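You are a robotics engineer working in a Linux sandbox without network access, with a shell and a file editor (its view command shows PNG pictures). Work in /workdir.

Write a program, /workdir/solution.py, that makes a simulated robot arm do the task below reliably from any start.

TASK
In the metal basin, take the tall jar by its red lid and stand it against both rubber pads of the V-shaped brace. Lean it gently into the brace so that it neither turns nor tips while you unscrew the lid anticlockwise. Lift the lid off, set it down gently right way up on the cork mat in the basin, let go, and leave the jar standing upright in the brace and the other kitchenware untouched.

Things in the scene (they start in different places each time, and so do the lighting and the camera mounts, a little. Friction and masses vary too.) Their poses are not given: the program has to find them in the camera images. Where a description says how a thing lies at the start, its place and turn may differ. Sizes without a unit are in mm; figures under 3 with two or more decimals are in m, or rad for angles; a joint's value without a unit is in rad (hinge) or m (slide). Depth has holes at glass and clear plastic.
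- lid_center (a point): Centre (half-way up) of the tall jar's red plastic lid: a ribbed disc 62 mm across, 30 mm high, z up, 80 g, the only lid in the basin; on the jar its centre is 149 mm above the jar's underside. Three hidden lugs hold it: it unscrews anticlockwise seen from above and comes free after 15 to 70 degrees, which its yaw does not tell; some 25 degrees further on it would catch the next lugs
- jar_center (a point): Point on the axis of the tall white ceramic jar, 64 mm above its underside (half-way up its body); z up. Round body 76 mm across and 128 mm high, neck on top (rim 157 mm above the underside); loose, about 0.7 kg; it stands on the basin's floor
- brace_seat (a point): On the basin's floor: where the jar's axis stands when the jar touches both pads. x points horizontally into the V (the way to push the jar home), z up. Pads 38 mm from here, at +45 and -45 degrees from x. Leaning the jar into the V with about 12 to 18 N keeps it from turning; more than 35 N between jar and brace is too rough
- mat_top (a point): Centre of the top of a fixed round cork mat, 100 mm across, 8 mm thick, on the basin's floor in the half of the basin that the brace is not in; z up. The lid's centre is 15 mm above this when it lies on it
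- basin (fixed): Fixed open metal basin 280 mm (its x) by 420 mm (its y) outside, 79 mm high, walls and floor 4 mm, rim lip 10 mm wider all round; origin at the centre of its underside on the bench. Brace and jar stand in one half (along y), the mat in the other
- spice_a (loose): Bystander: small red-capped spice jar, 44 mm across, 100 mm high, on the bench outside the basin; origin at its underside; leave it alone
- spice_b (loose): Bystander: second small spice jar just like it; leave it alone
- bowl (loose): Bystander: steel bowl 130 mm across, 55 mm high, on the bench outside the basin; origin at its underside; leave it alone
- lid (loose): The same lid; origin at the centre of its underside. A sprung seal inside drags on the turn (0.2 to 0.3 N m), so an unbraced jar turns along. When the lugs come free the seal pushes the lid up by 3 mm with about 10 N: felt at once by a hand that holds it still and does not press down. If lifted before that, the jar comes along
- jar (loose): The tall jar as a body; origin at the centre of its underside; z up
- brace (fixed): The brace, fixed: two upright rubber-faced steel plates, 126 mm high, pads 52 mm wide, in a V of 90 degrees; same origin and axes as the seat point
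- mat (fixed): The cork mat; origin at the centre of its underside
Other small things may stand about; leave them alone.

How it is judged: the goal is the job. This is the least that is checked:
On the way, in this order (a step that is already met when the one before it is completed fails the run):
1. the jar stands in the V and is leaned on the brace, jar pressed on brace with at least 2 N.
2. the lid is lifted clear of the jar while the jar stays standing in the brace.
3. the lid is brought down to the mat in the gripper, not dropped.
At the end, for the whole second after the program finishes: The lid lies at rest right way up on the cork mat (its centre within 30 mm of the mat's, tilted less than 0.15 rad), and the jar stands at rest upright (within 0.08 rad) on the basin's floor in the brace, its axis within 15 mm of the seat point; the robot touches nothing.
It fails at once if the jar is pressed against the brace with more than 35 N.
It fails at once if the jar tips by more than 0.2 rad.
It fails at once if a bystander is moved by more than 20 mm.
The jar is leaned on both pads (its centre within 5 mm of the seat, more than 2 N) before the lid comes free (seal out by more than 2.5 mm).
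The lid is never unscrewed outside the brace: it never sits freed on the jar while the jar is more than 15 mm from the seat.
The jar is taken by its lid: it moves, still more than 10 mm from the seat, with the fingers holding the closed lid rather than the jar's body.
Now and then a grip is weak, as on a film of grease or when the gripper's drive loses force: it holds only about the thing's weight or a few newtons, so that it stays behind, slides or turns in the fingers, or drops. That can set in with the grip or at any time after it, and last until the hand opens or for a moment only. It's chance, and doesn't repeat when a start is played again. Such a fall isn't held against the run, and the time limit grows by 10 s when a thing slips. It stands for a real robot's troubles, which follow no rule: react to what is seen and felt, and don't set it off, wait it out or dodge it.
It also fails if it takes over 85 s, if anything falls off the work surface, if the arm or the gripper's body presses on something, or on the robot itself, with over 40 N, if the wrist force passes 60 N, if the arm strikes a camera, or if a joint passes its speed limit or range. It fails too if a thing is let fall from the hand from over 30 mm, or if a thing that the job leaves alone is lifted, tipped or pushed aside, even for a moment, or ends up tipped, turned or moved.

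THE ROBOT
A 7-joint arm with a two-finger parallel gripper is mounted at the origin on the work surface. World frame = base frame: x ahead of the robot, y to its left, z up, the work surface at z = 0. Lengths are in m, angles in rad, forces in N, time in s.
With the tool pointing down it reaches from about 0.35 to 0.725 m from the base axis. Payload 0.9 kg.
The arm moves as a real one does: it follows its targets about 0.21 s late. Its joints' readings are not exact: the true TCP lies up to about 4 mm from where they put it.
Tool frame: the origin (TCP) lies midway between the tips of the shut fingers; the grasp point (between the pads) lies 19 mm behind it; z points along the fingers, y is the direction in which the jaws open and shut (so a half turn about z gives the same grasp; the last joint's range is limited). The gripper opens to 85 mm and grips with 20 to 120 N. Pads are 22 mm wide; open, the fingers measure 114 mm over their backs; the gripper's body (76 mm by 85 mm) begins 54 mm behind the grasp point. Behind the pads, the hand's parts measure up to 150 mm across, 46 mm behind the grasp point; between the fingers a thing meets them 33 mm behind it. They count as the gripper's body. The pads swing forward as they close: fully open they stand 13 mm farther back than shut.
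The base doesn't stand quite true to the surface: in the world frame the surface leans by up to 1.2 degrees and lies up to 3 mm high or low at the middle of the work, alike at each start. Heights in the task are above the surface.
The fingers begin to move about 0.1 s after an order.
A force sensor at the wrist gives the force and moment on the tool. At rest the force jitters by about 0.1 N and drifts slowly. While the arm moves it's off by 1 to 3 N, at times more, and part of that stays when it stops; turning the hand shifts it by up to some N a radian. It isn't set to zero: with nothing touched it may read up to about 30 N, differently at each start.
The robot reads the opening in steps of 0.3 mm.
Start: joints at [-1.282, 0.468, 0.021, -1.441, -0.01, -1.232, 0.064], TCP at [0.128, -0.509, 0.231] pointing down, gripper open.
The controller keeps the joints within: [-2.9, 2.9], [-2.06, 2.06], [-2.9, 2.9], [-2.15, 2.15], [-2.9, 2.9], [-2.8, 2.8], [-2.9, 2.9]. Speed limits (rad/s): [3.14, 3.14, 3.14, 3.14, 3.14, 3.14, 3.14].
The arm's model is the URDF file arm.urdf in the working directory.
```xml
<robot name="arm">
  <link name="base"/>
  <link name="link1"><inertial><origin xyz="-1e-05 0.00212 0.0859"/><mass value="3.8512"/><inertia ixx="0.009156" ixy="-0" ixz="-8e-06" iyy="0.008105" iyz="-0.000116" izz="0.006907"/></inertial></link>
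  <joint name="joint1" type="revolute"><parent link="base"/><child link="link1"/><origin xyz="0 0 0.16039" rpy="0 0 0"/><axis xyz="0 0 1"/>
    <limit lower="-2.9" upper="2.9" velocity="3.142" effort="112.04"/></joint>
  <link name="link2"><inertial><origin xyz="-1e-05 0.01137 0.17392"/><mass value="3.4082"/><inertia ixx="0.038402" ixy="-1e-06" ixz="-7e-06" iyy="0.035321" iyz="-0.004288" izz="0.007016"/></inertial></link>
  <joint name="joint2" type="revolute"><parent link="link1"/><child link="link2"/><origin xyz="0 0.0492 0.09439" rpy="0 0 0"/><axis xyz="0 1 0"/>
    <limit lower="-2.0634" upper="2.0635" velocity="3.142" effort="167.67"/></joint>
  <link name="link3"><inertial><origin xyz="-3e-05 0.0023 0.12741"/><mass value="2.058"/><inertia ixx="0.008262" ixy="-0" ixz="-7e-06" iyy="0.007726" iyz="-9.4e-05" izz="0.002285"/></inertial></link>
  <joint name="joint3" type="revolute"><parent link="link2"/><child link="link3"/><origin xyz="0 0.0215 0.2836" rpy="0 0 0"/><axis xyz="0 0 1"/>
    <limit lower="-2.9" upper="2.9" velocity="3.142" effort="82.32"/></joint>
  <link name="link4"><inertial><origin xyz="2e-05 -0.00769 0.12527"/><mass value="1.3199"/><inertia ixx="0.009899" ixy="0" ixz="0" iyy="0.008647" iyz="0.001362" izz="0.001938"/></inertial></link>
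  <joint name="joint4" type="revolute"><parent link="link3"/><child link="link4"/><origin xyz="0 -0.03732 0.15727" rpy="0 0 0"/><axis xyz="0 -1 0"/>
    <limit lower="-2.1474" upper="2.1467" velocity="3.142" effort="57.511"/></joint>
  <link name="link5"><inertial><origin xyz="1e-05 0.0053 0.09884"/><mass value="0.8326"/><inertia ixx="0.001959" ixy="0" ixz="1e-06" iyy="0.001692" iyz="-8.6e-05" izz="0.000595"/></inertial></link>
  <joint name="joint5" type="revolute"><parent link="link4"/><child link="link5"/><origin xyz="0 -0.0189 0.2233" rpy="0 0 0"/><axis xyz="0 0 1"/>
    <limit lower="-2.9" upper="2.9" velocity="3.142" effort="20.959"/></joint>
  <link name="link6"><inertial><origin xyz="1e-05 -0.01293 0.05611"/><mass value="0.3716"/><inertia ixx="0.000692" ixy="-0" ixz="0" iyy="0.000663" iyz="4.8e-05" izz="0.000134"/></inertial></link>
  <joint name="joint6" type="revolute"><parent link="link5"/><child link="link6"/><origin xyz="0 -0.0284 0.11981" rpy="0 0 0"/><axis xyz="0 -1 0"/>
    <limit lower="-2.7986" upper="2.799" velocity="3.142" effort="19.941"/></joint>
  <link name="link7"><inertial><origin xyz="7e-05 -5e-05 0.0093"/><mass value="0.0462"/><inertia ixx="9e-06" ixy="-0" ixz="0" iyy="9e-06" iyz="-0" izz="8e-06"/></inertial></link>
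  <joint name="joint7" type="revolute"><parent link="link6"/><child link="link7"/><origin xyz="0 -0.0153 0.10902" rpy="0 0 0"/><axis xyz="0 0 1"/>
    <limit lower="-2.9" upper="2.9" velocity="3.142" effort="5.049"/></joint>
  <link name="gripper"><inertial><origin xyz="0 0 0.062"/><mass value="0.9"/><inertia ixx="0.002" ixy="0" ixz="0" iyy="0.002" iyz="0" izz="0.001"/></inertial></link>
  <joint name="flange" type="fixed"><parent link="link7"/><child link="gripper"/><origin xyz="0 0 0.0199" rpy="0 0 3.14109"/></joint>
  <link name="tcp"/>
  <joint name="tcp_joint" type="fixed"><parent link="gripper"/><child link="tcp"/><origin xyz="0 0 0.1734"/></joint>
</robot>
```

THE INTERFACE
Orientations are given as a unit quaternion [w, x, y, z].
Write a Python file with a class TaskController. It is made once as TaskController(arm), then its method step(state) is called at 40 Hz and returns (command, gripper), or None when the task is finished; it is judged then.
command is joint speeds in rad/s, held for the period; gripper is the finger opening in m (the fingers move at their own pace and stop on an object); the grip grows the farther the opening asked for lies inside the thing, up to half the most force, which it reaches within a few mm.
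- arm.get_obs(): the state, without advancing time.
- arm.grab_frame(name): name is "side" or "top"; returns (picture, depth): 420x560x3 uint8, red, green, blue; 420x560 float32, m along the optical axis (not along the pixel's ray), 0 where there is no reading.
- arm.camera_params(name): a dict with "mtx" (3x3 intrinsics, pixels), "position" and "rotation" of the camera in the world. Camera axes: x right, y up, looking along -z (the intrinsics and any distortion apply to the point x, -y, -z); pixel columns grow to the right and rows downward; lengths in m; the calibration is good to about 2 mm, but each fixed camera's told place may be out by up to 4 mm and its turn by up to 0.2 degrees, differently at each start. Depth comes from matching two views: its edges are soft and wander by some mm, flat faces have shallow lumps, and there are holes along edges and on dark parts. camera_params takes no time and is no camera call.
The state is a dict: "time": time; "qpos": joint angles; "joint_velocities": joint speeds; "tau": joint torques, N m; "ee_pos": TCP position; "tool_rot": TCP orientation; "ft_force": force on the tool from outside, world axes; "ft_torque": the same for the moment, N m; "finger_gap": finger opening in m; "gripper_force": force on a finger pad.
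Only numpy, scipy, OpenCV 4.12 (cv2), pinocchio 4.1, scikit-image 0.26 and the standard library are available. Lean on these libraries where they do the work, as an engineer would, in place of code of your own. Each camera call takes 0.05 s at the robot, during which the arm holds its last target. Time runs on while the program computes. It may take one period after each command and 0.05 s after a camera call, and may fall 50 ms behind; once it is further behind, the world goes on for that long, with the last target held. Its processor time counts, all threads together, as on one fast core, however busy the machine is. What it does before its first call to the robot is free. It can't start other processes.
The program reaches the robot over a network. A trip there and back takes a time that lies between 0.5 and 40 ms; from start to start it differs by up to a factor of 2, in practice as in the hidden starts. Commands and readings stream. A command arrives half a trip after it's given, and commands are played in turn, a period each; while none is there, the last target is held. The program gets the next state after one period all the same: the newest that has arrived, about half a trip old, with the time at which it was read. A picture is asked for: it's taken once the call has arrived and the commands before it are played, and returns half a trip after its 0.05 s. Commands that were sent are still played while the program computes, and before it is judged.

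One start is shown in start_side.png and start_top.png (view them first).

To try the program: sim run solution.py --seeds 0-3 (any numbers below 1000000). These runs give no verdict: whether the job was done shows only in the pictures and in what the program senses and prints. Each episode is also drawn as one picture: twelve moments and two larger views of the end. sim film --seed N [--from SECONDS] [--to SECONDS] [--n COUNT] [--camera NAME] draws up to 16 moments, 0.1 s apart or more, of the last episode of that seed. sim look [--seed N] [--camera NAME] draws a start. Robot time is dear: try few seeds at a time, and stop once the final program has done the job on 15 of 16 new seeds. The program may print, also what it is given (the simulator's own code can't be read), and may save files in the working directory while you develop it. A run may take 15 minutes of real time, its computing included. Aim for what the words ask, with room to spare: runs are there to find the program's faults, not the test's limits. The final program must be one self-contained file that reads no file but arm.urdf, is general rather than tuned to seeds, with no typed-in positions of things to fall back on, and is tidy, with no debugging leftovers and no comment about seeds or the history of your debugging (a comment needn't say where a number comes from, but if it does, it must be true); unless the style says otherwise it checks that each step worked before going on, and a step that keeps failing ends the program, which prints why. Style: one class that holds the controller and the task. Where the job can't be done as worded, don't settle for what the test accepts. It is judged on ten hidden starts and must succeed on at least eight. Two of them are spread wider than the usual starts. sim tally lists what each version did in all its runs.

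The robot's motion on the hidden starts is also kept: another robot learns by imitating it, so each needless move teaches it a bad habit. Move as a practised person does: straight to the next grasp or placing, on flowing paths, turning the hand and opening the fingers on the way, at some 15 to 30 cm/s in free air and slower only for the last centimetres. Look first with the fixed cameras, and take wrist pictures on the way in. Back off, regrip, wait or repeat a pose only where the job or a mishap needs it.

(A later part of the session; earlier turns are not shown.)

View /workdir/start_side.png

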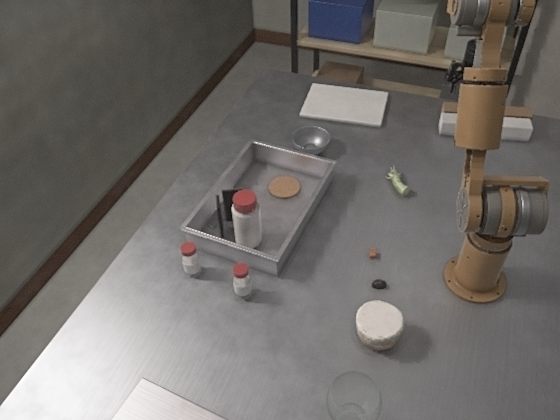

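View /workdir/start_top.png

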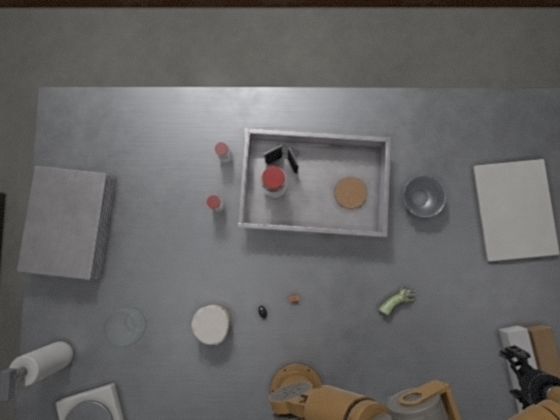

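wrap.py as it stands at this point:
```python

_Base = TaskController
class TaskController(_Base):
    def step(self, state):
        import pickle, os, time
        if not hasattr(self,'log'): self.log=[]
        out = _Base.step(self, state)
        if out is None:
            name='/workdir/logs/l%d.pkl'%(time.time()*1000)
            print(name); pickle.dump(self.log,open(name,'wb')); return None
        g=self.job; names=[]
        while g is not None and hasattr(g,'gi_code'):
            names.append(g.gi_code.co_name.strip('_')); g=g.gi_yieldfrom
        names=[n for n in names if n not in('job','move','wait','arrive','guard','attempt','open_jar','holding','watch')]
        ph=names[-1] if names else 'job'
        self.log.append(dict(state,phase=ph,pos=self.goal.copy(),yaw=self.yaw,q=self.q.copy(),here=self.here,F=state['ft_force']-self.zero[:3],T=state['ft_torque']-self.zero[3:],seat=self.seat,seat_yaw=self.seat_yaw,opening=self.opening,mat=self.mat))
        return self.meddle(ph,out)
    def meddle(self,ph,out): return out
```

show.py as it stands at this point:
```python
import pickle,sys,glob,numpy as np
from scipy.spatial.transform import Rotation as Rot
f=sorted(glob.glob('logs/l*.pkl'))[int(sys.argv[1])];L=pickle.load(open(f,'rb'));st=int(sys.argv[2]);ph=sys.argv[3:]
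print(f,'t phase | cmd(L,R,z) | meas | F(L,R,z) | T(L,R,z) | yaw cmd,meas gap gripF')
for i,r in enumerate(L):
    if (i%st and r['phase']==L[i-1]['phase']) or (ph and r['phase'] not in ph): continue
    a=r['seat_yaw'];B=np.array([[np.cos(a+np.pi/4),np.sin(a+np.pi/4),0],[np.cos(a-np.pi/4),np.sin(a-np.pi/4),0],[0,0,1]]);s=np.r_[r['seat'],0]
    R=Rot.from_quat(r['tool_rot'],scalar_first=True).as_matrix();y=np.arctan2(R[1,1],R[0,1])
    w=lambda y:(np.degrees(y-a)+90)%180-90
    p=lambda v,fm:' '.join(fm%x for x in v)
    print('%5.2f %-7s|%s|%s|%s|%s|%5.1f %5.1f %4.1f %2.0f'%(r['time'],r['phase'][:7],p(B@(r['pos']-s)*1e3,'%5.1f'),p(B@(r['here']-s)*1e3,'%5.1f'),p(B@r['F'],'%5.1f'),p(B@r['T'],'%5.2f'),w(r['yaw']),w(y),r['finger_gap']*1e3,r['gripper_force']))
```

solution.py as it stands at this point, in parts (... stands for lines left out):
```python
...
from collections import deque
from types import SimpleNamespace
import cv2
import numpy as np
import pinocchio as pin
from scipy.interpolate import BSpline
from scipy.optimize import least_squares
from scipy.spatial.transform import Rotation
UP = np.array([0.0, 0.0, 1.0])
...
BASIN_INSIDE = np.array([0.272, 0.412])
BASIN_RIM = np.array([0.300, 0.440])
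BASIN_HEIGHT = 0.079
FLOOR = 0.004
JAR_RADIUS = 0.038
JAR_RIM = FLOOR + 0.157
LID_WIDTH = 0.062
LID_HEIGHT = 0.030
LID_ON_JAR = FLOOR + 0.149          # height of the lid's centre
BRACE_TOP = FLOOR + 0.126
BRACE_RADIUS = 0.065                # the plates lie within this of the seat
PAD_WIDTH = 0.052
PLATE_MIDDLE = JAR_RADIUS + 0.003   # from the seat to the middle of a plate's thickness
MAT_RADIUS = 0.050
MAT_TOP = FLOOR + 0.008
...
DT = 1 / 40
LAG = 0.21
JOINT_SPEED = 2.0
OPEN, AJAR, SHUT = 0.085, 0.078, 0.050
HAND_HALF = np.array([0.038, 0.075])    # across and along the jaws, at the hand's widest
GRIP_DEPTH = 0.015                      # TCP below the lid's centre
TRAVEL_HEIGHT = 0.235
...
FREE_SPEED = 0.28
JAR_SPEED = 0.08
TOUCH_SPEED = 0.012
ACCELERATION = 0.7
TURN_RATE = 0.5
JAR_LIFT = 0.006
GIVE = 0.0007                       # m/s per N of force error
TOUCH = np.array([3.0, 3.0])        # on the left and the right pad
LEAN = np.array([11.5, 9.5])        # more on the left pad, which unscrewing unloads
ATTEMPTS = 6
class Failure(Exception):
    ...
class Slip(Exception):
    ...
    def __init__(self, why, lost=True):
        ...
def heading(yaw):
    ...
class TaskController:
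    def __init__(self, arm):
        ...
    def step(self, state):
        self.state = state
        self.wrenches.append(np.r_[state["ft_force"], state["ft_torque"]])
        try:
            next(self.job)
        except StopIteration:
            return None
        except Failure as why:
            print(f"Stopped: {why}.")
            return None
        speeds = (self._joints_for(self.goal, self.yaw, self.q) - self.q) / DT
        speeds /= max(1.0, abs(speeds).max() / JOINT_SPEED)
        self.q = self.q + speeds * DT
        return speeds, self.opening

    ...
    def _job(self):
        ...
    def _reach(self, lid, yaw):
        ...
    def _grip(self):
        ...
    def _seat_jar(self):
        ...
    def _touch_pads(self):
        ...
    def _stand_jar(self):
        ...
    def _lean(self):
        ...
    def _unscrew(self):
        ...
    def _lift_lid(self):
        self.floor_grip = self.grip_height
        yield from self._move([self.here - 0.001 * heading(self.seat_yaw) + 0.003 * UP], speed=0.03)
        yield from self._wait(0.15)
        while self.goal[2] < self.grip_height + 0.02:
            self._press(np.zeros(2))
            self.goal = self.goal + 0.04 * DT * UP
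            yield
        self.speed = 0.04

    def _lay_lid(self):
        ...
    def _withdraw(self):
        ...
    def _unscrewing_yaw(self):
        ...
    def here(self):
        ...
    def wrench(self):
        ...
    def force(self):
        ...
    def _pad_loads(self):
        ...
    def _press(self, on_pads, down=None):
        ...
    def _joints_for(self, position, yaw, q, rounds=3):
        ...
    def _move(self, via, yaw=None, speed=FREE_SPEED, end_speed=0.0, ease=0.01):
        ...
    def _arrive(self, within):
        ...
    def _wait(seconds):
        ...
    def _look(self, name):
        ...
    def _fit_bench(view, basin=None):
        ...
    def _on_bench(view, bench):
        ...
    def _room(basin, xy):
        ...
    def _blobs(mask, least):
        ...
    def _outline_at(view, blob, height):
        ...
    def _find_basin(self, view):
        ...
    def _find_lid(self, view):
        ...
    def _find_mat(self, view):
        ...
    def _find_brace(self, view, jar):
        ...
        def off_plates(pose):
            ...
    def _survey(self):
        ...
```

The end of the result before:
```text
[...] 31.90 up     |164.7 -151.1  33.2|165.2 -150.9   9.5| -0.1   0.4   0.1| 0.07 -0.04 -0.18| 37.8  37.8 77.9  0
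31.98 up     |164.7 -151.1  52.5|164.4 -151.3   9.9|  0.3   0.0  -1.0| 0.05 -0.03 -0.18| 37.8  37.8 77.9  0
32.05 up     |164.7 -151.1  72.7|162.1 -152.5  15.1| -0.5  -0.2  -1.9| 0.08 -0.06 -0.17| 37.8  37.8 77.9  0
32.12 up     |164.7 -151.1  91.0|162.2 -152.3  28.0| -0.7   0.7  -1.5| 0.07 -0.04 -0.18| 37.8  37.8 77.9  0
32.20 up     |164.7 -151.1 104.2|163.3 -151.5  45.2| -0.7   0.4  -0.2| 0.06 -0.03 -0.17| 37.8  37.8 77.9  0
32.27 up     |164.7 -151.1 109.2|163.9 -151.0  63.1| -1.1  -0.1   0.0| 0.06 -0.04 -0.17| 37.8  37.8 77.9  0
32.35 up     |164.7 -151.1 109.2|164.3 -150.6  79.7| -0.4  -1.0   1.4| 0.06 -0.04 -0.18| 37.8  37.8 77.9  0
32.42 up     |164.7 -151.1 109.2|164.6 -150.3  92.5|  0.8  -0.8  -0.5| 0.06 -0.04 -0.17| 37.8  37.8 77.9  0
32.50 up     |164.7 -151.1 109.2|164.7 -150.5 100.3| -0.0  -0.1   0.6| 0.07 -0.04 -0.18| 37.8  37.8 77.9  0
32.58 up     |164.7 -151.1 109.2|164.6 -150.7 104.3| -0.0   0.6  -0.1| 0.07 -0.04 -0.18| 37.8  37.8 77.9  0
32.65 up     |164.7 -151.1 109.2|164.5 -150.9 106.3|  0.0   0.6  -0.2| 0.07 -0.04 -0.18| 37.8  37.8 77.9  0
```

```bash
cd /workdir; sim film --seed 2 --from 7 --to 11.8 --n 12
```

View /workdir/pics/film_14_2.png

```text
picture: /workdir/pics/part_0_2.png
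```

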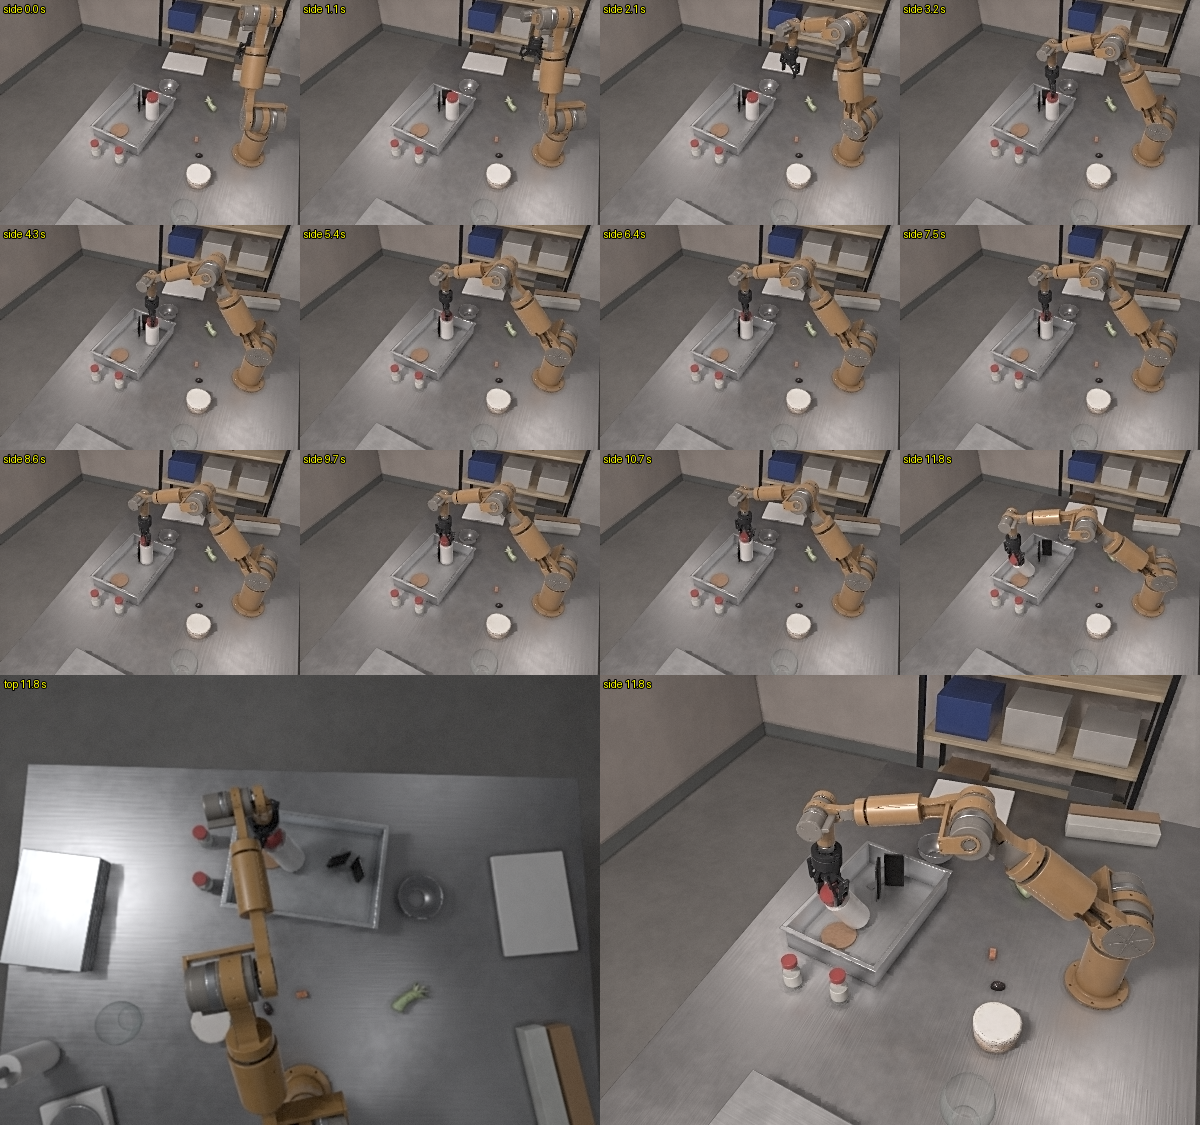

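```bash
cd /workdir; python - <<'E'
s=open('wrap.py').read()
s=s.replace("self.log=[]","self.log=[]; self.fn='/workdir/logs/l%d.pkl'%(time.time()*1000); self.fh=open(self.fn,'wb',buffering=0); print(self.fn)")
s=s.replace("""            name='/workdir/logs/l%d.pkl'%(time.time()*1000)
            print(name); pickle.dump(self.log,open(name,'wb')); return None""","            return None")
s=s.replace("        return self.meddle(ph,out)","        self.fh.write(pickle.dumps(self.log[-1]))\n        return self.meddle(ph,out)")
open('wrap.py','w').write(s)
s=open('show.py').read()
s=s.replace("f=sorted(","""def load(f):
    L=[];h=open(f,'rb')
    while True:
        try: L.append(pickle.load(h))
        except Exception: return L
f=sorted(""").replace("L=pickle.load(open(f,'rb'))","L=load(f)")
open('show.py','w').write(s)
s=open('solution.py').read()
s=s.replace("        self.speed = 0.04\n","        self.speed = 0.04\n        if self.force[2] < -5: raise Failure('jar came')\n")
open('solution.py','w').write(s)
E
rm logs/*; cat solution.py wrap.py > dev.py; sim run dev.py --seeds 2-2; python show.py -1 3 grip seat_jar touch_pads stand_jar lean unscrew lift_lid
```

```text
seed 2: ran (12.12 s, 0.09 s of it while the program computed)
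  peaks (forces smoothed over 0.04 s; joint_speed as a share of its limit): {'wrist_N': 30.58, 'joint_speed': 0.41}
  printed:
    /workdir/logs/l1799213528567.pkl
    Stopped: jar came.
seed 2 drawn, picture: /workdir/pics/film_15_2.png
1 run
logs/l1799213528567.pkl t phase | cmd(L,R,z) | meas | F(L,R,z) | T(L,R,z) | yaw cmd,meas gap gripF
 3.73 grip   |-41.1 -43.4 138.0|-40.5 -43.2 139.8| -1.8   4.1 -15.0|-0.19  0.05  0.03|-30.0 -30.0 85.1  0
 3.75 grip   |-41.1 -43.4 138.0|-40.5 -43.2 139.6| -1.7   3.7 -14.9|-0.19  0.05  0.04|-30.0 -30.0 85.1  0
 3.83 grip   |-41.1 -43.4 138.0|-40.5 -43.2 139.3|  0.0  -0.2   0.1|-0.00 -0.00 -0.00|-30.0 -30.0 85.1  0
 3.90 grip   |-41.1 -43.4 138.0|-40.6 -43.2 139.0|  0.0  -0.3   0.1| 0.01  0.01 -0.01|-30.0 -30.0 78.2  0
 3.98 grip   |-41.1 -43.4 138.0|-40.6 -43.4 138.9| -1.9  -7.0   5.6| 1.27 -0.42 -0.03|-30.0 -30.0 68.1  3
 4.03 seat_ja|-41.1 -43.4 141.2|-40.5 -43.5 139.0| -2.4  -4.4  16.7| 0.42 -0.60  0.00|-30.0 -30.0 61.0 54
 4.05 seat_ja|-41.1 -43.4 141.7|-40.4 -43.3 139.1| -1.3  -2.6  19.4| 0.50 -0.34 -0.03|-30.0 -30.0 61.0 64
 4.12 seat_ja|-41.1 -43.4 144.4|-40.4 -43.3 139.1| -1.2  -2.0  14.7| 0.24 -0.29 -0.03|-30.0 -30.0 61.0 64
 4.20 seat_ja|-41.1 -43.4 145.0|-40.4 -43.3 139.2|  0.3  -1.6   8.3| 0.02  0.07 -0.02|-30.0 -29.9 61.0 63
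 4.28 seat_ja|-41.1 -43.4 145.0|-40.6 -43.3 139.3|  2.7   1.0  -0.6|-0.47  0.49  0.05|-30.0 -29.9 61.0 65
 4.35 seat_ja|-41.1 -43.4 145.0|-41.9 -43.8 139.5|  1.1   0.4  -5.8|-0.32  0.33  0.01|-30.0 -29.9 61.0 66
 4.42 seat_ja|-39.8 -41.9 145.0|-43.3 -44.3 139.8| -0.1  -0.5  -9.7| 0.06  0.03 -0.00|-30.0 -30.0 61.0 67
 4.50 seat_ja|-36.2 -37.9 145.0|-43.6 -44.4 140.6| -0.7  -1.6  -9.3| 0.08 -0.05 -0.00|-30.0 -30.0 61.0 67
 4.58 seat_ja|-32.2 -33.5 145.0|-41.9 -43.8 142.3|  0.0  -0.8 -10.1| 0.04 -0.02 -0.01|-30.0 -29.9 61.0 67
 4.65 seat_ja|-28.1 -29.1 145.0|-38.7 -42.2 145.5| -0.4  -0.1  -8.3| 0.11  0.01  0.00|-30.0 -29.8 61.0 67
 4.72 seat_ja|-24.1 -24.7 145.0|-34.6 -38.8 147.6|  1.1  -0.1  -8.5| 0.04  0.09 -0.00|-30.0 -29.8 61.0 67
 4.80 seat_ja|-20.0 -20.4 145.0|-31.0 -34.5 147.6|  1.0  -0.6  -9.9| 0.01  0.07 -0.00|-30.0 -29.9 61.0 67
 4.88 seat_ja|-15.8 -16.1 145.0|-27.7 -30.1 146.8|  0.7   0.3  -9.4| 0.01  0.02  0.00|-30.0 -29.9 61.0 67
 4.95 seat_ja|-11.7 -11.8 145.0|-24.1 -25.6 146.1| -0.0  -0.0 -10.5| 0.01  0.03  0.00|-30.0 -30.0 61.0 67
 5.03 seat_ja| -7.5  -7.5 145.0|-20.2 -21.1 145.8| -0.2  -0.1 -10.7| 0.00  0.04 -0.01|-30.0 -30.0 61.0 67
 5.10 seat_ja| -3.9  -3.9 145.0|-16.1 -16.7 145.8|  0.8   1.0 -11.1|-0.00  0.06  0.00|-30.0 -30.0 61.0 67
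 5.17 touch_p| -2.5  -2.5 145.0|-12.0 -12.5 145.7| -0.0   0.5 -10.4|-0.01  0.06  0.00|-30.0 -30.0 61.0 67
 5.25 touch_p| -1.6  -1.6 145.0| -8.1  -8.5 145.6|  1.2  -0.0  -9.6|-0.06  0.11  0.00|-30.0 -30.0 61.0 67
 5.33 touch_p| -0.7  -0.7 145.0| -5.3  -5.5 145.5|  1.0   0.0 -10.1|-0.05  0.13  0.00|-30.0 -30.0 61.0 67
 5.40 touch_p|  0.2   0.2 145.0| -3.5  -3.6 145.4|  0.1  -0.9  -9.6|-0.02  0.07  0.00|-30.0 -30.0 61.0 67
 5.47 touch_p|  1.1   1.1 145.0| -2.2  -2.3 145.5|  0.1   0.2  -9.9|-0.00  0.06  0.01|-30.0 -30.0 61.0 67
 5.55 touch_p|  2.0   2.0 145.0| -1.0  -1.2 145.6| -0.3  -0.4  -9.6|-0.00  0.07  0.01|-30.0 -30.0 61.0 67
 5.62 touch_p|  2.9   2.9 145.0| -0.3  -0.3 145.6| -1.5  -0.9  -9.2| 0.10 -0.24  0.02|-30.0 -30.0 61.0 67
 5.70 touch_p|  1.6   3.8 145.0| -0.1   0.3 145.4| -3.4  -1.8  -8.3| 0.40 -0.70  0.06|-30.0 -30.0 61.0 67
 5.78 stand_j|  1.5   3.1 144.5|  0.1   0.7 145.3| -5.8  -4.5  -5.3| 0.96 -1.13  0.05|-30.0 -30.0 61.0 67
 5.85 stand_j|  1.3   3.0 143.0|  0.1   0.9 145.3| -6.1  -5.9  -4.9| 1.23 -1.14  0.01|-30.0 -30.0 61.0 67
 5.92 stand_j|  1.2   2.8 141.5|  0.2   1.0 145.2| -6.4  -6.4  -3.9| 1.28 -1.17  0.00|-30.0 -30.0 61.0 67
 6.00 stand_j|  1.0   2.7 140.0|  0.2   1.0 145.2| -5.6  -6.0  -3.0| 1.14 -1.07 -0.01|-30.0 -30.0 61.0 68
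 6.08 stand_j|  0.8   2.5 138.5|  0.4   1.1 145.0| -6.7  -5.6  -1.6| 0.99 -1.17 -0.03|-30.0 -30.0 61.0 68
 6.15 stand_j|  0.7   2.4 137.4|  1.2   1.6 144.6| -6.3  -5.0  -1.8| 0.82 -1.25 -0.02|-30.0 -30.0 61.0 68
 6.22 stand_j|  0.5   2.3 137.0|  1.3   1.7 143.6| -6.8  -4.9  -1.5| 0.91 -1.30 -0.01|-30.0 -30.0 61.0 68
 6.30 stand_j|  0.3   2.2 136.7|  1.2   1.7 142.3| -5.6  -3.7  -2.8| 0.81 -1.18 -0.01|-30.0 -30.0 61.0 68
 6.38 stand_j|  0.1   2.1 136.3|  1.1   1.6 141.2| -5.6  -4.0  -3.5| 0.71 -1.07 -0.01|-30.0 -30.0 61.0 68
 6.45 stand_j|  0.0   2.1 135.9|  1.1   1.6 140.5| -5.1  -3.5  -3.4| 0.65 -0.98  0.00|-30.0 -30.0 61.0 68
 6.53 stand_j| -0.1   2.1 135.5|  1.1   1.6 139.9| -5.0  -2.9  -4.5| 0.60 -0.91  0.00|-30.0 -30.0 61.0 68
 6.60 stand_j| -0.2   2.1 135.2|  1.1   1.6 139.4| -5.0  -2.7  -4.8| 0.54 -0.84 -0.01|-30.0 -30.0 61.0 68
 6.67 lean   | -0.2   2.2 134.9|  1.1   1.6 139.4| -5.7  -4.0  -0.1| 0.72 -1.03  0.00|-30.0 -30.0 61.0 68
 6.75 lean   |  0.1   2.5 134.9|  1.1   1.6 139.3| -6.2  -4.6   3.1| 0.85 -1.18 -0.01|-30.0 -30.0 61.0 68
 6.83 lean   |  0.4   2.7 135.0|  1.1   1.6 139.3| -6.7  -4.8   3.7| 0.87 -1.28 -0.01|-30.0 -30.0 61.0 68
 6.90 lean   |  0.6   3.0 135.2|  1.1   1.6 139.3| -6.8  -4.9   3.6| 0.87 -1.29 -0.01|-30.0 -30.0 61.0 68
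 6.97 lean   |  0.9   3.2 135.3|  1.1   1.6 139.3| -6.6  -5.5   3.8| 1.01 -1.24 -0.01|-30.0 -30.0 61.0 68
 7.05 lean   |  1.2   3.4 135.5|  1.1   1.7 139.3| -6.5  -6.1   5.9| 1.10 -1.22 -0.01|-30.0 -30.0 61.0 68
 7.12 lean   |  1.4   3.6 135.8|  1.1   1.7 139.3| -6.8  -6.5   7.4| 1.20 -1.33 -0.01|-30.0 -30.0 61.0 69
 7.20 lean   |  1.6   3.7 136.1|  1.2   1.7 139.3| -8.2  -7.4   7.8| 1.36 -1.54 -0.02|-30.0 -30.0 61.0 69
 7.28 lean   |  1.8   3.8 136.4|  1.2   1.7 139.3| -8.6  -7.6   7.3| 1.39 -1.58 -0.02|-30.0 -30.0 61.0 69
 7.35 lean   |  1.9   3.9 136.8|  1.2   1.8 139.3| -9.0  -8.3   6.2| 1.40 -1.61 -0.03|-30.0 -30.0 61.0 69
 7.42 lean   |  2.1   3.9 137.0|  1.2   1.8 139.3| -9.0  -8.3   5.2| 1.40 -1.60 -0.03|-30.0 -30.0 61.0 69
 7.50 lean   |  2.2   4.0 137.2|  1.2   1.8 139.3| -9.0  -8.5   4.2| 1.38 -1.58 -0.03|-30.0 -30.0 61.0 68
 7.58 lean   |  2.3   4.1 137.4|  1.2   1.8 139.3| -9.0  -8.4   3.5| 1.36 -1.57 -0.02|-30.0 -30.0 61.0 68
 7.65 lean   |  2.5   4.1 137.5|  1.2   1.8 139.3| -9.2  -8.4   2.8| 1.35 -1.56 -0.02|-30.0 -30.0 61.0 68
 7.72 lean   |  2.6   4.2 137.6|  1.2   1.8 139.3| -9.1  -8.3   2.0| 1.37 -1.57 -0.03|-30.0 -30.0 61.0 68
 7.80 lean   |  2.7   4.2 137.6|  1.2   1.8 139.3| -9.2  -8.5   1.8| 1.38 -1.59 -0.03|-30.0 -30.0 61.0 68
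 7.88 lean   |  2.8   4.3 137.7|  1.2   1.8 139.4| -9.4  -8.5   1.6| 1.41 -1.61 -0.03|-30.0 -30.0 61.0 68
 7.92 unscrew|  2.9   4.3 137.7|  1.2   1.8 139.4| -9.5  -8.6   1.5| 1.42 -1.64 -0.04|-29.3 -30.0 61.0 68
 7.95 unscrew|  2.9   4.3 137.7|  1.2   1.8 139.4| -9.6  -8.6   1.6| 1.43 -1.65 -0.04|-28.6 -30.0 61.0 68
 8.03 unscrew|  3.0   4.4 137.7|  1.2   1.8 139.4| -9.6  -8.6   1.7| 1.45 -1.66 -0.11|-26.4 -29.9 61.0 68
 8.10 unscrew|  3.2   4.4 137.7|  1.3   1.8 139.4| -8.5  -9.5   2.8| 1.68 -1.60 -0.21|-24.3 -29.2 61.0 68
 8.18 unscrew|  3.3   4.4 137.7|  1.5   1.6 139.4| -8.9 -10.6   2.1| 1.86 -1.56 -0.25|-22.1 -28.0 61.0 68
 8.25 unscrew|  3.4   4.3 137.7|  1.6   1.3 139.4| -8.5 -12.4   2.3| 2.06 -1.55 -0.26|-20.0 -26.4 61.0 68
 8.32 unscrew|  3.7   4.1 137.7|  2.2   1.0 139.4| -5.4 -13.5   1.1| 2.37 -0.98 -0.28|-17.8 -24.6 61.0 69
 8.40 unscrew|  4.0   3.9 137.7|  2.6   0.8 139.4| -4.4 -14.0   0.5| 2.53 -0.92 -0.15|-15.7 -22.5 61.6 33
 8.47 unscrew|  4.4   3.7 137.7|  2.8   0.5 139.2| -5.0 -13.7   1.4| 2.68 -1.06 -0.09|-13.5 -20.5 61.6 31
 8.55 unscrew|  4.7   3.5 137.7|  2.7   0.3 139.0| -5.9 -15.4   0.2| 2.72 -1.17 -0.05|-11.4 -18.4 61.6 27
 8.62 unscrew|  4.9   3.2 137.7|  2.4   0.2 138.8| -7.6 -15.2  -0.1| 2.80 -1.33 -0.05| -9.2 -16.3 61.6 22
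 8.70 unscrew|  5.2   2.9 137.7|  2.2   0.1 138.6| -8.1 -16.0   0.4| 2.91 -1.48 -0.11| -7.1 -14.2 61.6 22
 8.78 unscrew|  5.4   2.5 137.7|  2.2  -0.1 138.5| -8.3 -16.0   0.8| 3.02 -1.43 -0.32| -4.9 -12.1 61.3 31
 8.85 unscrew|  5.5   2.2 137.7|  2.6  -0.6 138.5| -8.9 -16.8   1.8| 3.04 -1.50 -0.35| -2.8 -10.0 61.3 33
 8.93 unscrew|  5.7   1.8 137.7|  2.6  -0.9 138.5| -9.1 -16.9   1.3| 2.99 -1.61 -0.36| -0.6  -7.9 61.3 33
 9.00 unscrew|  5.8   1.4 137.7|  2.6  -1.2 138.5|-10.7 -17.2   2.3| 3.04 -1.70 -0.38|  1.5  -5.7 61.3 34
 9.07 unscrew|  5.8   1.1 137.7|  2.6  -1.6 138.5|-10.5 -16.7   1.9| 3.05 -1.77 -0.39|  3.7  -3.6 61.3 35
 9.15 unscrew|  5.9   0.7 137.7|  2.6  -2.0 138.5|-10.5 -15.8   1.8| 3.09 -1.91 -0.40|  5.8  -1.4 61.3 35
 9.22 unscrew|  5.9   0.3 137.7|  2.6  -2.4 138.5|-11.1 -17.0   1.0| 3.12 -2.05 -0.41|  8.0   0.7 61.3 36
 9.30 unscrew|  5.9  -0.1 137.7|  2.5  -2.7 138.5|-12.3 -17.0   2.6| 3.15 -2.23 -0.42| 10.1   2.8 61.3 36
 9.38 unscrew|  5.9  -0.5 137.7|  2.5  -3.0 138.5|-13.5 -17.5   3.0| 3.17 -2.39 -0.42| 12.3   5.0 61.6 35
 9.45 unscrew|  5.8  -1.0 137.7|  2.5  -3.4 138.5|-14.0 -17.8   2.7| 3.28 -2.54 -0.43| 14.4   7.1 61.6 32
 9.53 unscrew|  5.6  -1.4 137.7|  2.5  -3.8 138.5|-16.0 -17.6   1.3| 3.34 -2.73 -0.45| 16.6   9.3 61.6 31
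 9.60 unscrew|  5.4  -1.8 137.7|  2.4  -4.1 138.4|-18.8 -17.5  10.8| 3.36 -3.34 -0.29| 18.7  11.4 61.0 67
 9.68 unscrew|  5.3  -1.9 137.7|  2.2  -4.4 138.5|-17.8 -19.0  11.7| 3.46 -3.27 -0.42| 19.4  13.5 61.0 65
 9.75 unscrew|  5.3  -1.9 137.7|  2.1  -4.7 138.4|-19.2 -18.1  14.4| 3.40 -3.52 -0.46| 19.4  15.6 61.0 65
 9.82 unscrew|  5.3  -1.9 137.7|  1.9  -4.9 138.4|-18.9 -17.3  13.0| 3.23 -3.36 -0.45| 19.4  17.0 61.0 65
 9.90 unscrew|  5.3  -1.9 137.7|  1.7  -5.0 138.4|-18.8 -17.3  13.0| 3.17 -3.29 -0.45| 19.4  17.9 61.0 65
 9.93 lift_li|  5.0  -2.2 137.9|  1.7  -5.0 138.4|-19.2 -17.1  12.9| 3.16 -3.28 -0.46| 19.4  18.1 61.0 65
 9.97 lift_li|  4.1  -3.0 138.7|  1.7  -5.0 138.4|-18.6 -17.0  13.3| 3.14 -3.27 -0.45| 19.4  18.4 61.0 65
10.05 lift_li|  2.8  -4.1 139.9|  1.6  -5.0 138.5|-16.2 -15.9  11.1| 2.87 -2.81 -0.40| 19.4  18.7 61.0 65
10.12 lift_li|  1.5  -5.3 141.0|  1.5  -5.1 138.5|-13.8 -13.0   6.7| 2.42 -2.37 -0.37| 19.4  18.9 61.0 65
10.20 lift_li|  1.0  -5.7 141.4|  1.4  -5.2 138.6|-10.4  -9.4   1.2| 1.85 -1.75 -0.29| 19.4  18.9 61.0 66
10.28 lift_li|  1.0  -5.7 141.4|  1.3  -5.2 138.7| -5.8  -6.5  -5.2| 1.40 -1.01 -0.18| 19.4  19.0 60.6 67
10.35 lift_li|  0.9  -5.8 142.4|  1.2  -5.3 138.8| -3.1  -4.7  -9.0| 1.05 -0.49 -0.09| 19.4  19.0 60.6 68
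10.43 lift_li|  0.8  -6.0 145.4|  1.1  -5.3 138.8| -1.9  -3.5 -10.7| 0.87 -0.20 -0.04| 19.4  19.1 60.6 68
10.50 lift_li|  0.7  -6.2 148.4|  0.9  -5.3 139.3| -1.1  -3.1 -12.8| 0.87  0.03  0.01| 19.4  19.1 60.6 69
10.57 lift_li|  0.6  -6.3 151.4|  1.1  -5.4 141.1| -2.5  -3.4 -14.2| 0.91 -0.38  0.00| 19.4  19.2 60.6 69
10.65 lift_li|  0.6  -6.5 154.4|  1.0  -5.5 143.8|  0.4  -2.0 -12.4| 0.59  0.02  0.02| 19.4  19.3 60.6 69
10.72 lift_li|  0.6  -6.6 157.4|  0.8  -5.6 147.1|  0.5  -1.5 -10.5| 0.31  0.23  0.03| 19.4  19.4 60.6 69
```

```bash
cd /workdir; sim run dev.py --seeds 2-2; python show.py -1 2 unscrew
```

```text
seed 2: ran (11.69 s, 0.09 s of it while the program computed)
  peaks (forces smoothed over 0.04 s; joint_speed as a share of its limit): {'wrist_N': 30.54, 'joint_speed': 0.41}
  printed:
    /workdir/logs/l1799213595895.pkl
    Stopped: jar came.
seed 2 drawn, picture: /workdir/pics/film_16_2.png
1 run
logs/l1799213595895.pkl t phase | cmd(L,R,z) | meas | F(L,R,z) | T(L,R,z) | yaw cmd,meas gap gripF
 7.92 unscrew|  2.9   4.3 137.7|  1.2   1.8 139.4| -9.5  -8.6   1.5| 1.42 -1.64 -0.04|-29.3 -30.0 61.0 68
 7.97 unscrew|  3.0   4.3 137.7|  1.2   1.8 139.4| -9.7  -8.6   1.7| 1.44 -1.66 -0.04|-27.9 -30.0 61.0 68
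 8.03 unscrew|  3.0   4.4 137.7|  1.2   1.8 139.4| -9.6  -8.6   1.7| 1.45 -1.66 -0.11|-26.4 -29.9 61.0 68
 8.07 unscrew|  3.1   4.4 137.7|  1.3   1.8 139.4| -9.5  -9.7   2.3| 1.60 -1.63 -0.19|-25.0 -29.5 61.0 68
 8.12 unscrew|  3.2   4.4 137.7|  1.4   1.7 139.4| -8.7 -10.2   2.8| 1.73 -1.58 -0.23|-23.6 -28.9 61.0 68
 8.18 unscrew|  3.3   4.4 137.7|  1.5   1.6 139.4| -8.9 -10.6   2.1| 1.86 -1.56 -0.25|-22.1 -28.0 61.0 68
 8.22 unscrew|  3.4   4.3 137.7|  1.6   1.4 139.4| -9.1 -11.4   2.3| 2.00 -1.55 -0.26|-20.7 -27.0 61.0 68
 8.28 unscrew|  3.5   4.2 137.7|  1.7   1.3 139.4| -9.3 -12.4   2.4| 2.13 -1.55 -0.27|-19.3 -25.8 61.0 68
 8.32 unscrew|  3.6   4.1 137.7|  1.7   1.1 139.4| -8.8 -13.1   2.7| 2.26 -1.57 -0.28|-17.8 -24.6 61.0 68
 8.38 unscrew|  3.7   4.0 137.7|  1.7   1.0 139.4| -9.2 -13.9   2.9| 2.38 -1.60 -0.29|-16.4 -23.3 61.0 68
 8.43 unscrew|  3.8   3.8 137.7|  1.7   0.9 139.4| -8.4 -13.4   3.4| 2.50 -1.63 -0.32|-15.0 -21.9 61.0 68
 8.47 unscrew|  3.9   3.7 137.7|  1.7   0.7 139.4| -8.4 -13.7   4.4| 2.61 -1.66 -0.31|-13.5 -20.5 61.0 69
 8.53 unscrew|  4.0   3.5 137.7|  1.6   0.6 139.4| -9.1 -14.8   4.2| 2.69 -1.70 -0.32|-12.1 -19.2 61.0 69
 8.57 unscrew|  4.0   3.3 137.7|  1.6   0.5 139.5| -9.8 -15.3   3.5| 2.78 -1.74 -0.33|-10.7 -17.8 61.0 69
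 8.62 unscrew|  4.1   3.1 137.7|  1.5   0.4 139.5|-10.1 -16.1   4.2| 2.88 -1.80 -0.33| -9.2 -16.4 61.0 69
 8.68 unscrew|  4.2   2.9 137.7|  1.4   0.3 139.5| -9.9 -17.4   5.5| 2.95 -1.83 -0.34| -7.8 -15.0 61.0 69
 8.72 unscrew|  4.2   2.6 137.7|  1.3   0.2 139.5| -9.5 -16.7   4.3| 3.02 -1.89 -0.32| -6.4 -13.5 61.0 69
 8.78 unscrew|  4.3   2.4 137.7|  1.2   0.1 139.5|-11.3 -17.0   5.8| 3.08 -1.96 -0.32| -4.9 -12.1 61.0 69
 8.82 unscrew|  4.3   2.1 137.7|  1.2   0.0 139.5|-12.1 -17.0   6.3| 3.05 -2.05 -0.31| -3.5 -10.7 61.0 69
 8.88 unscrew|  4.3   1.8 137.7|  1.1  -0.1 139.5|-12.1 -16.9   6.3| 3.02 -2.14 -0.31| -2.1  -9.3 61.0 69
 8.93 unscrew|  4.2   1.6 137.7|  1.1  -0.3 139.5|-12.8 -17.4   6.2| 3.00 -2.22 -0.31| -0.6  -7.9 61.0 69
 8.97 unscrew|  4.2   1.3 137.7|  1.1  -0.5 139.5|-13.3 -16.9   6.7| 2.99 -2.33 -0.31|  0.8  -6.4 61.0 69
 9.03 unscrew|  4.1   1.0 137.7|  1.1  -0.6 139.5|-14.9 -16.5   6.9| 3.00 -2.43 -0.30|  2.2  -5.0 61.0 69
 9.07 unscrew|  4.0   0.8 137.7|  1.1  -0.8 139.5|-15.1 -16.9   7.2| 3.01 -2.54 -0.31|  3.7  -3.6 61.0 69
 9.12 unscrew|  3.9   0.5 137.7|  1.1  -1.0 139.5|-15.0 -16.3   7.2| 3.04 -2.64 -0.31|  5.1  -2.2 61.0 69
 9.18 unscrew|  3.7   0.3 137.7|  1.1  -1.2 139.5|-16.0 -17.2   7.1| 3.07 -2.82 -0.33|  6.5  -0.8 61.0 69
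 9.22 unscrew|  3.6  -0.0 137.7|  1.0  -1.3 139.5|-16.4 -17.2   7.1| 3.09 -2.95 -0.36|  8.0   0.7 61.0 69
 9.28 unscrew|  3.5  -0.1 137.7|  0.9  -1.5 139.4|-17.4 -17.2  11.1| 3.10 -3.10 -0.38|  8.7   2.1 61.0 69
 9.32 unscrew|  3.5  -0.1 137.7|  0.8  -1.6 139.4|-18.2 -17.5  14.7| 3.07 -3.28 -0.39|  8.7   3.5 61.0 70
 9.38 unscrew|  3.5  -0.1 137.7|  0.7  -1.7 139.4|-19.3 -17.3  17.4| 3.03 -3.41 -0.40|  8.7   4.8 61.0 70
 9.43 unscrew|  3.5  -0.1 137.7|  0.6  -1.8 139.4|-18.4 -16.7  16.1| 2.88 -3.25 -0.37|  8.7   5.8 61.0 70
 9.47 unscrew|  3.5  -0.1 137.7|  0.5  -1.8 139.4|-17.6 -15.7  15.1| 2.79 -3.12 -0.36|  8.7   6.6 61.0 70
 9.53 unscrew|  3.5  -0.1 137.7|  0.5  -1.9 139.4|-18.2 -15.1  14.4| 2.74 -3.06 -0.35|  8.7   7.2 61.0 70
```

```bash
cd /workdir; python show.py -1 1 lift_lid; python show.py -1 1 grip seat_jar | head -24; sim film --seed 2 --from 8 --to 11.6 --n 4
```

```text
logs/l1799213595895.pkl t phase | cmd(L,R,z) | meas | F(L,R,z) | T(L,R,z) | yaw cmd,meas gap gripF
 9.55 lift_li|  3.2  -0.3 138.0|  0.5  -1.9 139.4|-17.6 -15.2  14.6| 2.72 -3.03 -0.34|  8.7   7.4 61.0 70
 9.57 lift_li|  2.8  -0.6 138.6|  0.4  -1.9 139.4|-17.8 -14.9  14.7| 2.71 -3.02 -0.34|  8.7   7.5 61.0 70
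 9.60 lift_li|  2.3  -0.9 139.1|  0.4  -1.9 139.4|-17.6 -14.8  14.5| 2.69 -3.00 -0.32|  8.7   7.7 61.0 70
 9.62 lift_li|  1.9  -1.2 139.6|  0.4  -1.9 139.4|-17.7 -15.1  14.9| 2.66 -2.98 -0.34|  8.7   7.8 61.0 70
 9.65 lift_li|  1.5  -1.4 140.2|  0.4  -1.9 139.4|-16.5 -14.3  14.1| 2.58 -2.85 -0.32|  8.7   7.9 61.0 70
 9.68 lift_li|  1.1  -1.7 140.7|  0.4  -1.9 139.4|-15.2 -14.0  12.3| 2.43 -2.57 -0.29|  8.7   8.0 61.0 69
 9.70 lift_li|  0.6  -2.0 141.2|  0.3  -1.9 139.4|-14.5 -13.3  10.9| 2.38 -2.47 -0.29|  8.7   8.0 61.0 69
 9.72 lift_li|  0.2  -2.3 141.8|  0.3  -1.9 139.4|-13.6 -12.8   9.4| 2.29 -2.30 -0.29|  8.7   8.1 61.0 69
 9.75 lift_li| -0.1  -2.5 142.2|  0.3  -1.9 139.5|-12.6 -12.1   7.6| 2.15 -2.11 -0.25|  8.7   8.1 61.0 69
 9.78 lift_li| -0.3  -2.6 142.4|  0.3  -1.9 139.5|-11.6 -11.3   5.4| 1.99 -1.88 -0.23|  8.7   8.2 61.0 69
 9.80 lift_li| -0.3  -2.6 142.4|  0.2  -2.0 139.6|-10.2 -10.4   2.9| 1.83 -1.62 -0.22|  8.7   8.2 61.0 68
 9.82 lift_li| -0.3  -2.6 142.4|  0.2  -2.0 139.6| -8.6  -9.3   0.3| 1.66 -1.35 -0.21|  8.7   8.2 61.0 68
 9.85 lift_li| -0.3  -2.6 142.4|  0.2  -2.0 139.6| -7.1  -8.6  -1.9| 1.50 -1.09 -0.19|  8.7   8.2 61.0 68
 9.88 lift_li| -0.3  -2.6 142.4|  0.1  -2.0 139.7| -5.9  -7.7  -4.0| 1.35 -0.87 -0.16|  8.7   8.2 61.0 68
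 9.90 lift_li| -0.3  -2.6 142.4|  0.1  -2.0 139.7| -4.6  -6.5  -5.8| 1.21 -0.68 -0.13|  8.7   8.2 61.0 67
 9.93 lift_li| -0.3  -2.6 142.4|  0.1  -2.0 139.8| -3.9  -5.5  -7.1| 1.11 -0.53 -0.11|  8.7   8.3 61.0 67
 9.95 lift_li| -0.3  -2.7 143.4|  0.0  -2.0 139.8| -3.0  -5.0  -8.2| 1.00 -0.43 -0.09|  8.7   8.3 61.0 67
 9.97 lift_li| -0.4  -2.8 144.4| -0.0  -1.9 140.0| -3.4  -4.4  -4.1| 0.97 -0.55 -0.08|  8.7   8.3 61.0 67
10.00 lift_li| -0.4  -2.8 145.4| -0.1  -1.9 140.3| -3.9  -4.8  -4.3| 0.92 -0.59 -0.09|  8.7   8.3 61.0 66
10.03 lift_li| -0.5  -2.9 146.4| -0.2  -1.7 140.6| -4.1  -4.7  -3.8| 0.82 -0.64 -0.09|  8.7   8.3 61.0 53
10.05 lift_li| -0.6  -3.0 147.4| -0.2  -1.6 141.0| -5.1  -4.4  -1.5| 0.84 -0.83 -0.05|  8.7   8.3 61.9 21
10.07 lift_li| -0.7  -3.1 148.4| -0.2  -1.5 141.4| -6.2  -4.6  -1.1| 0.93 -0.99 -0.03|  8.7   8.3 62.3  9
10.10 lift_li| -0.8  -3.2 149.4| -0.2  -1.5 142.0| -8.8  -6.9   9.2| 1.42 -1.66 -0.05|  8.7   8.3 61.3 43
10.12 lift_li| -0.9  -3.3 150.4| -0.2  -1.5 142.4| -3.6  -2.9  -8.0| 0.67 -0.57 -0.01|  8.7   8.3 60.6 66
10.15 lift_li| -1.0  -3.3 151.4| -0.3  -1.5 142.6| -2.3  -1.7 -11.7| 0.53 -0.43  0.00|  8.7   8.3 60.6 67
10.18 lift_li| -1.0  -3.4 152.4| -0.3  -1.5 142.7| -2.0  -1.5 -13.4| 0.45 -0.31  0.01|  8.7   8.3 60.6 68
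10.20 lift_li| -1.1  -3.4 153.4| -0.3  -1.5 142.9| -2.2  -1.4 -13.2| 0.49 -0.32  0.01|  8.7   8.3 60.6 67
10.22 lift_li| -1.1  -3.4 154.4| -0.3  -1.5 143.2| -1.3  -1.2 -12.9| 0.46 -0.15  0.03|  8.7   8.3 60.6 67
10.25 lift_li| -1.1  -3.4 155.4| -0.4  -1.5 143.8| -0.8  -0.3 -11.8| 0.39  0.03  0.03|  8.7   8.4 60.6 68
10.28 lift_li| -1.1  -3.4 156.4| -0.5  -1.5 144.7|  0.2  -0.5 -11.3| 0.32  0.19  0.03|  8.7   8.4 60.6 68
10.30 lift_li| -1.1  -3.4 157.4| -0.7  -1.6 145.7|  1.2   0.0 -11.0| 0.21  0.27  0.02|  8.7   8.4 60.6 68
10.32 lift_li| -1.1  -3.4 158.4| -0.9  -1.7 146.8|  1.2   0.7 -10.7| 0.12  0.27  0.03|  8.7   8.4 60.6 68
10.35 lift_li| -1.1  -3.4 159.4| -1.1  -1.8 148.0|  0.3   0.1 -10.3| 0.06  0.19  0.03|  8.7   8.5 60.6 68
logs/l1799213595895.pkl t phase | cmd(L,R,z) | meas | F(L,R,z) | T(L,R,z) | yaw cmd,meas gap gripF
 3.73 grip   |-41.1 -43.4 138.0|-40.5 -43.2 139.8| -1.8   4.1 -15.0|-0.19  0.05  0.03|-30.0 -30.0 85.1  0
 3.75 grip   |-41.1 -43.4 138.0|-40.5 -43.2 139.6| -1.7   3.7 -14.9|-0.19  0.05  0.04|-30.0 -30.0 85.1  0
 3.77 grip   |-41.1 -43.4 138.0|-40.5 -43.2 139.5| -1.8   3.5 -14.9|-0.19  0.05  0.03|-30.0 -30.0 85.1  0
 3.80 grip   |-41.1 -43.4 138.0|-40.5 -43.2 139.4| -1.5   3.7 -14.6|-0.19  0.05  0.03|-30.0 -30.0 85.1  0
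 3.83 grip   |-41.1 -43.4 138.0|-40.5 -43.2 139.3|  0.0  -0.2   0.1|-0.00 -0.00 -0.00|-30.0 -30.0 85.1  0
 3.85 grip   |-41.1 -43.4 138.0|-40.5 -43.2 139.2|  0.0  -0.3   0.2|-0.00  0.02  0.00|-30.0 -30.0 84.4  0
 3.88 grip   |-41.1 -43.4 138.0|-40.5 -43.2 139.1|  0.0  -0.3   0.1|-0.00 -0.00 -0.00|-30.0 -30.0 81.5  0
 3.90 grip   |-41.1 -43.4 138.0|-40.6 -43.2 139.0|  0.0  -0.3   0.1| 0.01  0.01 -0.01|-30.0 -30.0 78.2  0
 3.92 grip   |-41.1 -43.4 138.0|-40.6 -43.2 139.0|  0.2  -0.3   0.2| 0.00  0.01  0.01|-30.0 -30.0 75.0  0
 3.95 grip   |-41.1 -43.4 138.0|-40.6 -43.2 138.9|  0.2  -0.2   0.2| 0.01  0.01  0.01|-30.0 -30.0 71.7  0
 3.98 grip   |-41.1 -43.4 138.0|-40.6 -43.4 138.9| -1.9  -7.0   5.6| 1.27 -0.42 -0.03|-30.0 -30.0 68.1  3
 4.00 grip   |-41.1 -43.4 138.0|-40.5 -43.5 138.9|  0.2  -3.6   4.0| 0.75 -0.16 -0.03|-30.0 -30.0 64.5  2
 4.03 seat_ja|-41.1 -43.4 141.2|-40.5 -43.5 139.0| -2.4  -4.4  16.7| 0.42 -0.60  0.00|-30.0 -30.0 61.0 54
 4.05 seat_ja|-41.1 -43.4 141.7|-40.4 -43.3 139.1| -1.3  -2.6  19.4| 0.50 -0.34 -0.03|-30.0 -30.0 61.0 64
 4.08 seat_ja|-41.1 -43.4 142.5|-40.4 -43.3 139.1| -1.2  -2.5  15.5| 0.33 -0.34 -0.03|-30.0 -30.0 61.0 64
 4.10 seat_ja|-41.1 -43.4 143.6|-40.4 -43.3 139.1| -1.2  -2.4  14.7| 0.24 -0.34 -0.02|-30.0 -29.9 61.0 64
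 4.12 seat_ja|-41.1 -43.4 144.4|-40.4 -43.3 139.1| -1.2  -2.0  14.7| 0.24 -0.29 -0.03|-30.0 -30.0 61.0 64
 4.15 seat_ja|-41.1 -43.4 144.9|-40.4 -43.3 139.2| -1.5  -2.5  14.2| 0.24 -0.34 -0.02|-30.0 -29.9 61.0 64
 4.17 seat_ja|-41.1 -43.4 145.0|-40.4 -43.3 139.2| -0.9  -2.0  11.5| 0.17 -0.15 -0.02|-30.0 -30.0 61.0 63
 4.20 seat_ja|-41.1 -43.4 145.0|-40.4 -43.3 139.2|  0.3  -1.6   8.3| 0.02  0.07 -0.02|-30.0 -29.9 61.0 63
 4.22 seat_ja|-41.1 -43.4 145.0|-40.5 -43.3 139.3|  1.3  -0.7   5.1|-0.15  0.24 -0.02|-30.0 -30.0 61.0 64
 4.25 seat_ja|-41.1 -43.4 145.0|-40.5 -43.3 139.3|  2.2  -0.0   1.7|-0.32  0.40  0.02|-30.0 -29.9 61.0 64
 4.28 seat_ja|-41.1 -43.4 145.0|-40.6 -43.3 139.3|  2.7   1.0  -0.6|-0.47  0.49  0.05|-30.0 -29.9 61.0 65
picture: /workdir/pics/part_1_2.png
```

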